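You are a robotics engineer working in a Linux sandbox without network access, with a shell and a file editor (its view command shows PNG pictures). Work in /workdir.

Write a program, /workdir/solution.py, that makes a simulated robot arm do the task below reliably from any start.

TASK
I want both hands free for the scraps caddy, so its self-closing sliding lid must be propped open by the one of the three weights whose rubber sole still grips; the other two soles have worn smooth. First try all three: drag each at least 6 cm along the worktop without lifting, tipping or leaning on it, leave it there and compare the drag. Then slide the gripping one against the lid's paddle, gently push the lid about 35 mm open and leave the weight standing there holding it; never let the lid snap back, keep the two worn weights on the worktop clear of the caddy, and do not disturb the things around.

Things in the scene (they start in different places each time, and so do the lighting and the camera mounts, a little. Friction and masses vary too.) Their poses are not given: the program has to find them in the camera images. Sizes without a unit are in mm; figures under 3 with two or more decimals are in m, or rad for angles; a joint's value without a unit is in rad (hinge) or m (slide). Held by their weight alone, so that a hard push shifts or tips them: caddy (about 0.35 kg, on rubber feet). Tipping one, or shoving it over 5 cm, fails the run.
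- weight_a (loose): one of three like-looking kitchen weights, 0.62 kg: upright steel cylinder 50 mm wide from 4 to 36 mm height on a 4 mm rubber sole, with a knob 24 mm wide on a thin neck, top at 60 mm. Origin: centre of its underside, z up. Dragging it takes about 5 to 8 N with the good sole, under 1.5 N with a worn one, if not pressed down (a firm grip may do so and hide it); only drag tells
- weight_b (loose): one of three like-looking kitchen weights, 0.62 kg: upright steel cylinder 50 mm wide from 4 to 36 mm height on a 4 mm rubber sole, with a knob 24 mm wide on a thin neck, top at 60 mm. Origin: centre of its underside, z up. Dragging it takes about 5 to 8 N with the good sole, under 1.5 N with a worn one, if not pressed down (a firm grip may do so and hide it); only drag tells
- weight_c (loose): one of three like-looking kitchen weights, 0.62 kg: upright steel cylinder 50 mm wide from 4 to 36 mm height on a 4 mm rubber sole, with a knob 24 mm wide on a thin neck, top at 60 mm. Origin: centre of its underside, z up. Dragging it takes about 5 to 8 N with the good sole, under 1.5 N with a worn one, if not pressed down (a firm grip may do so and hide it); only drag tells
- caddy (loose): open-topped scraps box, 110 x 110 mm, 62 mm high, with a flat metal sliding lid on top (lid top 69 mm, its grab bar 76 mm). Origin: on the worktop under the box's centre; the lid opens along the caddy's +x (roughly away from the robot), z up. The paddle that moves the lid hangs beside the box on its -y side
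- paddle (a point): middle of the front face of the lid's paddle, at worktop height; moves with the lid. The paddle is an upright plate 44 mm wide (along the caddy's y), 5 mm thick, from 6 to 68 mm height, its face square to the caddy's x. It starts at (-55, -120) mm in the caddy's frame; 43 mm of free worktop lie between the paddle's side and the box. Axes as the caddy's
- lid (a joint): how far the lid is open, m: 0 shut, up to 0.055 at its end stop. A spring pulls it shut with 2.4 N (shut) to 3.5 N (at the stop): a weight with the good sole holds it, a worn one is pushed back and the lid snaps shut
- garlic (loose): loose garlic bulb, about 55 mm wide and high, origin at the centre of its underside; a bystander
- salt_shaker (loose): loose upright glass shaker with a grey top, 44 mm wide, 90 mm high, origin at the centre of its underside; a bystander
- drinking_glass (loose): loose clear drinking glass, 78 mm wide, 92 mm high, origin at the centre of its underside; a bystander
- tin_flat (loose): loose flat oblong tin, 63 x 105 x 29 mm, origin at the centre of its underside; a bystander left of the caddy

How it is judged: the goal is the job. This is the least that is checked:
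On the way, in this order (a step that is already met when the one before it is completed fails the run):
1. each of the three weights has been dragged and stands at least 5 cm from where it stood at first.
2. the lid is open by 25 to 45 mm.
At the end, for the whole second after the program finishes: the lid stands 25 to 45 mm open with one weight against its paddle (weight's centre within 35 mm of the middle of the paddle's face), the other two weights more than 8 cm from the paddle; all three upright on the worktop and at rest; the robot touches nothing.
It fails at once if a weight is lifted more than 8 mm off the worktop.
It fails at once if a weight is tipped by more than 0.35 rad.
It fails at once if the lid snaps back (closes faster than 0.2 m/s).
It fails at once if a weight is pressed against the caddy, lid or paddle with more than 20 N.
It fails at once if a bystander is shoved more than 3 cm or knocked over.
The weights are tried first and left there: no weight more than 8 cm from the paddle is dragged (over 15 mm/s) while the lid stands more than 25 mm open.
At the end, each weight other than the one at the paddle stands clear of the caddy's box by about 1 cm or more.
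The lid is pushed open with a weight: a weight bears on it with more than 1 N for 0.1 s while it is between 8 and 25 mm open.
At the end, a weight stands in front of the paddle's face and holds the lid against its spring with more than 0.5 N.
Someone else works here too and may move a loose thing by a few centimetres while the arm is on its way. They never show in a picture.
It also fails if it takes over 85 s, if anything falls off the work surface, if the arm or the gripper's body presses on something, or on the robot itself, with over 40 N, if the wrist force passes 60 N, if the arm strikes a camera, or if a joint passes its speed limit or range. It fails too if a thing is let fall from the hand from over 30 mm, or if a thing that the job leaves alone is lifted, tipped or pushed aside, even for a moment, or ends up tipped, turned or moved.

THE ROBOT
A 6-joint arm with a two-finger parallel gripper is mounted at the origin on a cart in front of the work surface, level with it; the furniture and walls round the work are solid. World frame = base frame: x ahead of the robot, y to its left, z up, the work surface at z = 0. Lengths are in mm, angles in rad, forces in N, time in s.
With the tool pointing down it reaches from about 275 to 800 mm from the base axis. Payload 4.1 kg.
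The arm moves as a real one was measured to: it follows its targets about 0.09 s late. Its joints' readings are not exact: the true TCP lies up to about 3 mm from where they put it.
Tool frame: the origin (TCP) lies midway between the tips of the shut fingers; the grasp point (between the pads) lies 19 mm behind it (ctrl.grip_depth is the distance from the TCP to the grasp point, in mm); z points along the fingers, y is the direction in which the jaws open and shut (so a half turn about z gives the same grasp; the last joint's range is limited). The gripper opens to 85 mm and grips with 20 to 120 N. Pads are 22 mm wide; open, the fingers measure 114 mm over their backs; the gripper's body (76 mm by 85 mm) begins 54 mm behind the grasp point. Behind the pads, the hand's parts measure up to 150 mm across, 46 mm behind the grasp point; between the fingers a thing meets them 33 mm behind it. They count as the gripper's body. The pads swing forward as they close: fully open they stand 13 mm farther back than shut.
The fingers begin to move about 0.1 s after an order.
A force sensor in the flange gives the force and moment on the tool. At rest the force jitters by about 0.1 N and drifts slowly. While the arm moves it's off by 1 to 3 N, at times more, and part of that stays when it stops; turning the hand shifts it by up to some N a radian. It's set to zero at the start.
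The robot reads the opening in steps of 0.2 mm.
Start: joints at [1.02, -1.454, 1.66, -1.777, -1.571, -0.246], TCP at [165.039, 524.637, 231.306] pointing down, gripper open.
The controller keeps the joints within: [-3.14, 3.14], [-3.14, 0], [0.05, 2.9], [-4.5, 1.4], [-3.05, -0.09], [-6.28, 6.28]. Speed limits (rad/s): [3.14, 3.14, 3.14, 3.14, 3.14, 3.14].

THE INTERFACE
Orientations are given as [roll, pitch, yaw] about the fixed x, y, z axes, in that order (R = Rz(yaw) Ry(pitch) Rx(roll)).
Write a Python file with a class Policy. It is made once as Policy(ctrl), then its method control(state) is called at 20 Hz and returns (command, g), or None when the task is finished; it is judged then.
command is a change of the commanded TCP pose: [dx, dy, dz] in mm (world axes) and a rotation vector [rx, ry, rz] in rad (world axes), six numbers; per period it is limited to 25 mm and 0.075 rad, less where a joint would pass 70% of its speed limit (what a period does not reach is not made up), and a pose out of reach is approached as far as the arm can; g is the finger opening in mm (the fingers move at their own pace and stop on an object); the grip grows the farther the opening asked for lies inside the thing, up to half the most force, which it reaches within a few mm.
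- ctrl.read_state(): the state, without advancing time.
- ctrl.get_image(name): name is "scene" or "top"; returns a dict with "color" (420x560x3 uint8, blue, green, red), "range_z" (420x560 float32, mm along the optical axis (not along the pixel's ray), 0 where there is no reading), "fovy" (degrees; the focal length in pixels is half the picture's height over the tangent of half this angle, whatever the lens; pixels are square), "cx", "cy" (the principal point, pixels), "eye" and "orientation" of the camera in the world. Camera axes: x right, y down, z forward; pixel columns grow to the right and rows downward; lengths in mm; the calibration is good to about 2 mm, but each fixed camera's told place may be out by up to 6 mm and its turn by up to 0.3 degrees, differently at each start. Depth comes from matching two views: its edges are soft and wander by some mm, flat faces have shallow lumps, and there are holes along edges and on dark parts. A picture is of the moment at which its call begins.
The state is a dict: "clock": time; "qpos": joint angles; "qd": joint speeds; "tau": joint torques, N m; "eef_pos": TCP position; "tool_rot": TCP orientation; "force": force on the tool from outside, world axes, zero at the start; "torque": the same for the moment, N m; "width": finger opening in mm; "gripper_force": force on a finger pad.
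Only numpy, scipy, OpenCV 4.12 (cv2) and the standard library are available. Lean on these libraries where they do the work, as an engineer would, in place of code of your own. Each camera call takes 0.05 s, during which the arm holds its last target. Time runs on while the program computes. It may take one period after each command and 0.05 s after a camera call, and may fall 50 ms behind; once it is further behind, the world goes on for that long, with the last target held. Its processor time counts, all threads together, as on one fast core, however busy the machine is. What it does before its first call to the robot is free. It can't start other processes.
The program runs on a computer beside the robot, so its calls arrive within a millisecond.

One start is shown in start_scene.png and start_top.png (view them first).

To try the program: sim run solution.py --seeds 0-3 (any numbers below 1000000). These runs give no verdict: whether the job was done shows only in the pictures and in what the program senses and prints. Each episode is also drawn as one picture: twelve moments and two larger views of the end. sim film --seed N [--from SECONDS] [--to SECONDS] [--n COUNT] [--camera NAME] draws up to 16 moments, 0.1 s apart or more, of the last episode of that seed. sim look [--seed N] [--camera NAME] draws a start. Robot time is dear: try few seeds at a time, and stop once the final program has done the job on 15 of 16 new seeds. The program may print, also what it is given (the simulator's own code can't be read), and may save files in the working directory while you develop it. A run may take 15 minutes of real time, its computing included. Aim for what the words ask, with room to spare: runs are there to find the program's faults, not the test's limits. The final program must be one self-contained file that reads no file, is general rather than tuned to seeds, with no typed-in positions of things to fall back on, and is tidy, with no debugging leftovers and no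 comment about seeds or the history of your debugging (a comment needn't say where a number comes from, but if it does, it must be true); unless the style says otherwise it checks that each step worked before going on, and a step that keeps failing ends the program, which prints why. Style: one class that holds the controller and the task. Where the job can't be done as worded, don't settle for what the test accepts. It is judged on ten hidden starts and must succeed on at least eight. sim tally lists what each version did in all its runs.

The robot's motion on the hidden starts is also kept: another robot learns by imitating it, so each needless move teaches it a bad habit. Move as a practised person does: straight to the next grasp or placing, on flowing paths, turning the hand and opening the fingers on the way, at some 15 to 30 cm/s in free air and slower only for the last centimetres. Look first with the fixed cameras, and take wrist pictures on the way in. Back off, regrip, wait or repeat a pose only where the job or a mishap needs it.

View /workdir/start_scene.png

View /workdir/start_top.png

```bash
cd /workdir; ls -la; sim --help; sim run --help; sim look --help; sim film --help; nproc; python3 -V
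```

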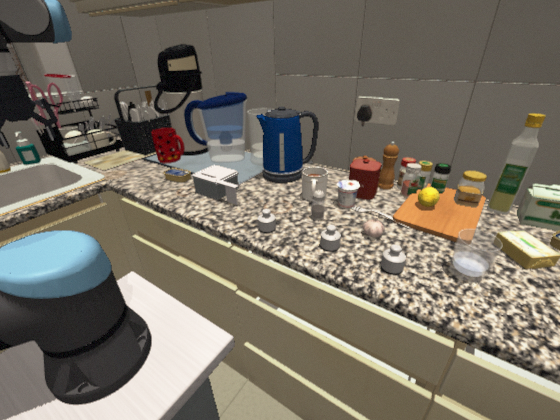

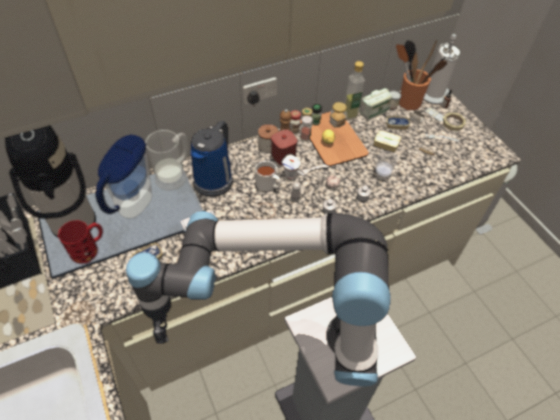

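```text
total 752
drwxr-xr-x  3 agent agent   4096 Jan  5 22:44 .
drwxr-xr-x 23 root  root    4096 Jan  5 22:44 ..
drwxr-xr-x  2 agent agent   4096 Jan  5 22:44 pics
-rw-r--r--  1 agent agent 419376 Jan  1  1970 start_scene.png
-rw-r--r--  1 agent agent 333232 Jan  1  1970 start_top.png
usage: sim [-h] {run,look,film,tally} ...

positional arguments:
  {run,look,film,tally}

options:
  -h, --help            show this help message and exit
usage: sim run [-h] [--seeds SEEDS] [--film] program

positional arguments:
  program

options:
  -h, --help     show this help message and exit
  --seeds SEEDS
  --film
usage: sim look [-h] [--seed SEED] [--camera CAMERA]

options:
  -h, --help       show this help message and exit
  --seed SEED
  --camera CAMERA
usage: sim film [-h] [--seed SEED] [--from START] [--to STOP] [--n N]
                [--camera CAMERA]

options:
  -h, --help       show this help message and exit
  --seed SEED
  --from START
  --to STOP
  --n N
  --camera CAMERA
4
Python 3.13.15
```

```bash
cd /workdir; ls -la . pics; sim tally; mkdir -p data; cat > probe.py <<'E'
import numpy as np, pickle, os
class Policy:
    def __init__(s, ctrl):
        s.c=ctrl
    def control(s, st):
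        d={n:[s.c.get_image(n) for _ in range(3)] for n in ("scene","top")}
        d['st']=st
        k=len([f for f in os.listdir('data') if f.startswith('p')])
        pickle.dump(d,open('data/p%d.pkl'%k,'wb'))
        print(k,st,s.c.grip_depth,[x for x in dir(s.c) if x[0]!='_'])
        for n in ("scene","top"): print({k:v for k,v in d[n][0].items() if k not in('color','range_z')})
        return None
E
time sim run probe.py --seeds 0; ls data pics
```

```text
.:
total 752
drwxr-xr-x  3 agent agent   4096 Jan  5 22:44 .
drwxr-xr-x 23 root  root    4096 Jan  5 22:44 ..
drwxr-xr-x  2 agent agent   4096 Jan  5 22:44 pics
-rw-r--r--  1 agent agent 419376 Jan  1  1970 start_scene.png
-rw-r--r--  1 agent agent 333232 Jan  1  1970 start_top.png

pics:
total 8
drwxr-xr-x 2 agent agent 4096 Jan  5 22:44 .
drwxr-xr-x 3 agent agent 4096 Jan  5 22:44 ..
no runs yet
seed 0: ran (1.6 s)
  peaks (forces smoothed over 0.04 s; joint_speed as a share of its limit): {'wrist_N': 0.02, 'joint_speed': 0.0}
  printed:
    0 {'clock': 0.0, 'qpos': array([ 1.01988 , -1.453512,  1.660032, -1.777296, -1.5708  , -0.246132]), 'qd': array([ 0.00101868, -0.00059324, -0.00149316, -0.0004134 , -0.00116946,
           -0.00013099]), 'tau': array([ 4.24907837e-03, -2.79286844e+01, -2.26633255e+01, -2.51717741e+00,
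           -3.90979605e-03,  2.13177165e-03]), 'eef_pos': array([165.04277374, 524.62193622, 231.29665076]), 'tool_rot': array([-3.14159126e+00,  2.06091810e-05,  1.26601200e+00]), 'force': array([0., 0., 0.]), 'torque': array([-7.81701398e-05, -1.09987884e-03,  6.65328149e-04]), 'gripper_force': 0.0, 'width': 85.34} 18.700000000000003 ['MotionError', 'get_image', 'grip_depth', 'read_state']
    {'fovy': 73.09556798050009, 'cx': 280.23401686028683, 'cy': 208.15993718105818, 'eye': array([ -85.91326931, -423.65560652,  437.44166157]), 'orientation': array([-2.07574995,  0.02905823, -0.99094915])}
    {'fovy': 46.56629166735428, 'cx': 277.1149623096277, 'cy': 208.34072927088292, 'eye': array([-458.35675776,  523.30157594, 1467.01245901]), 'orientation': array([-2.47638643, -0.00419318, -2.03748615])}
1 run
data:
p0.pkl

pics:

real	0m10.018s
user	0m0.021s
sys	0m0.017s
```

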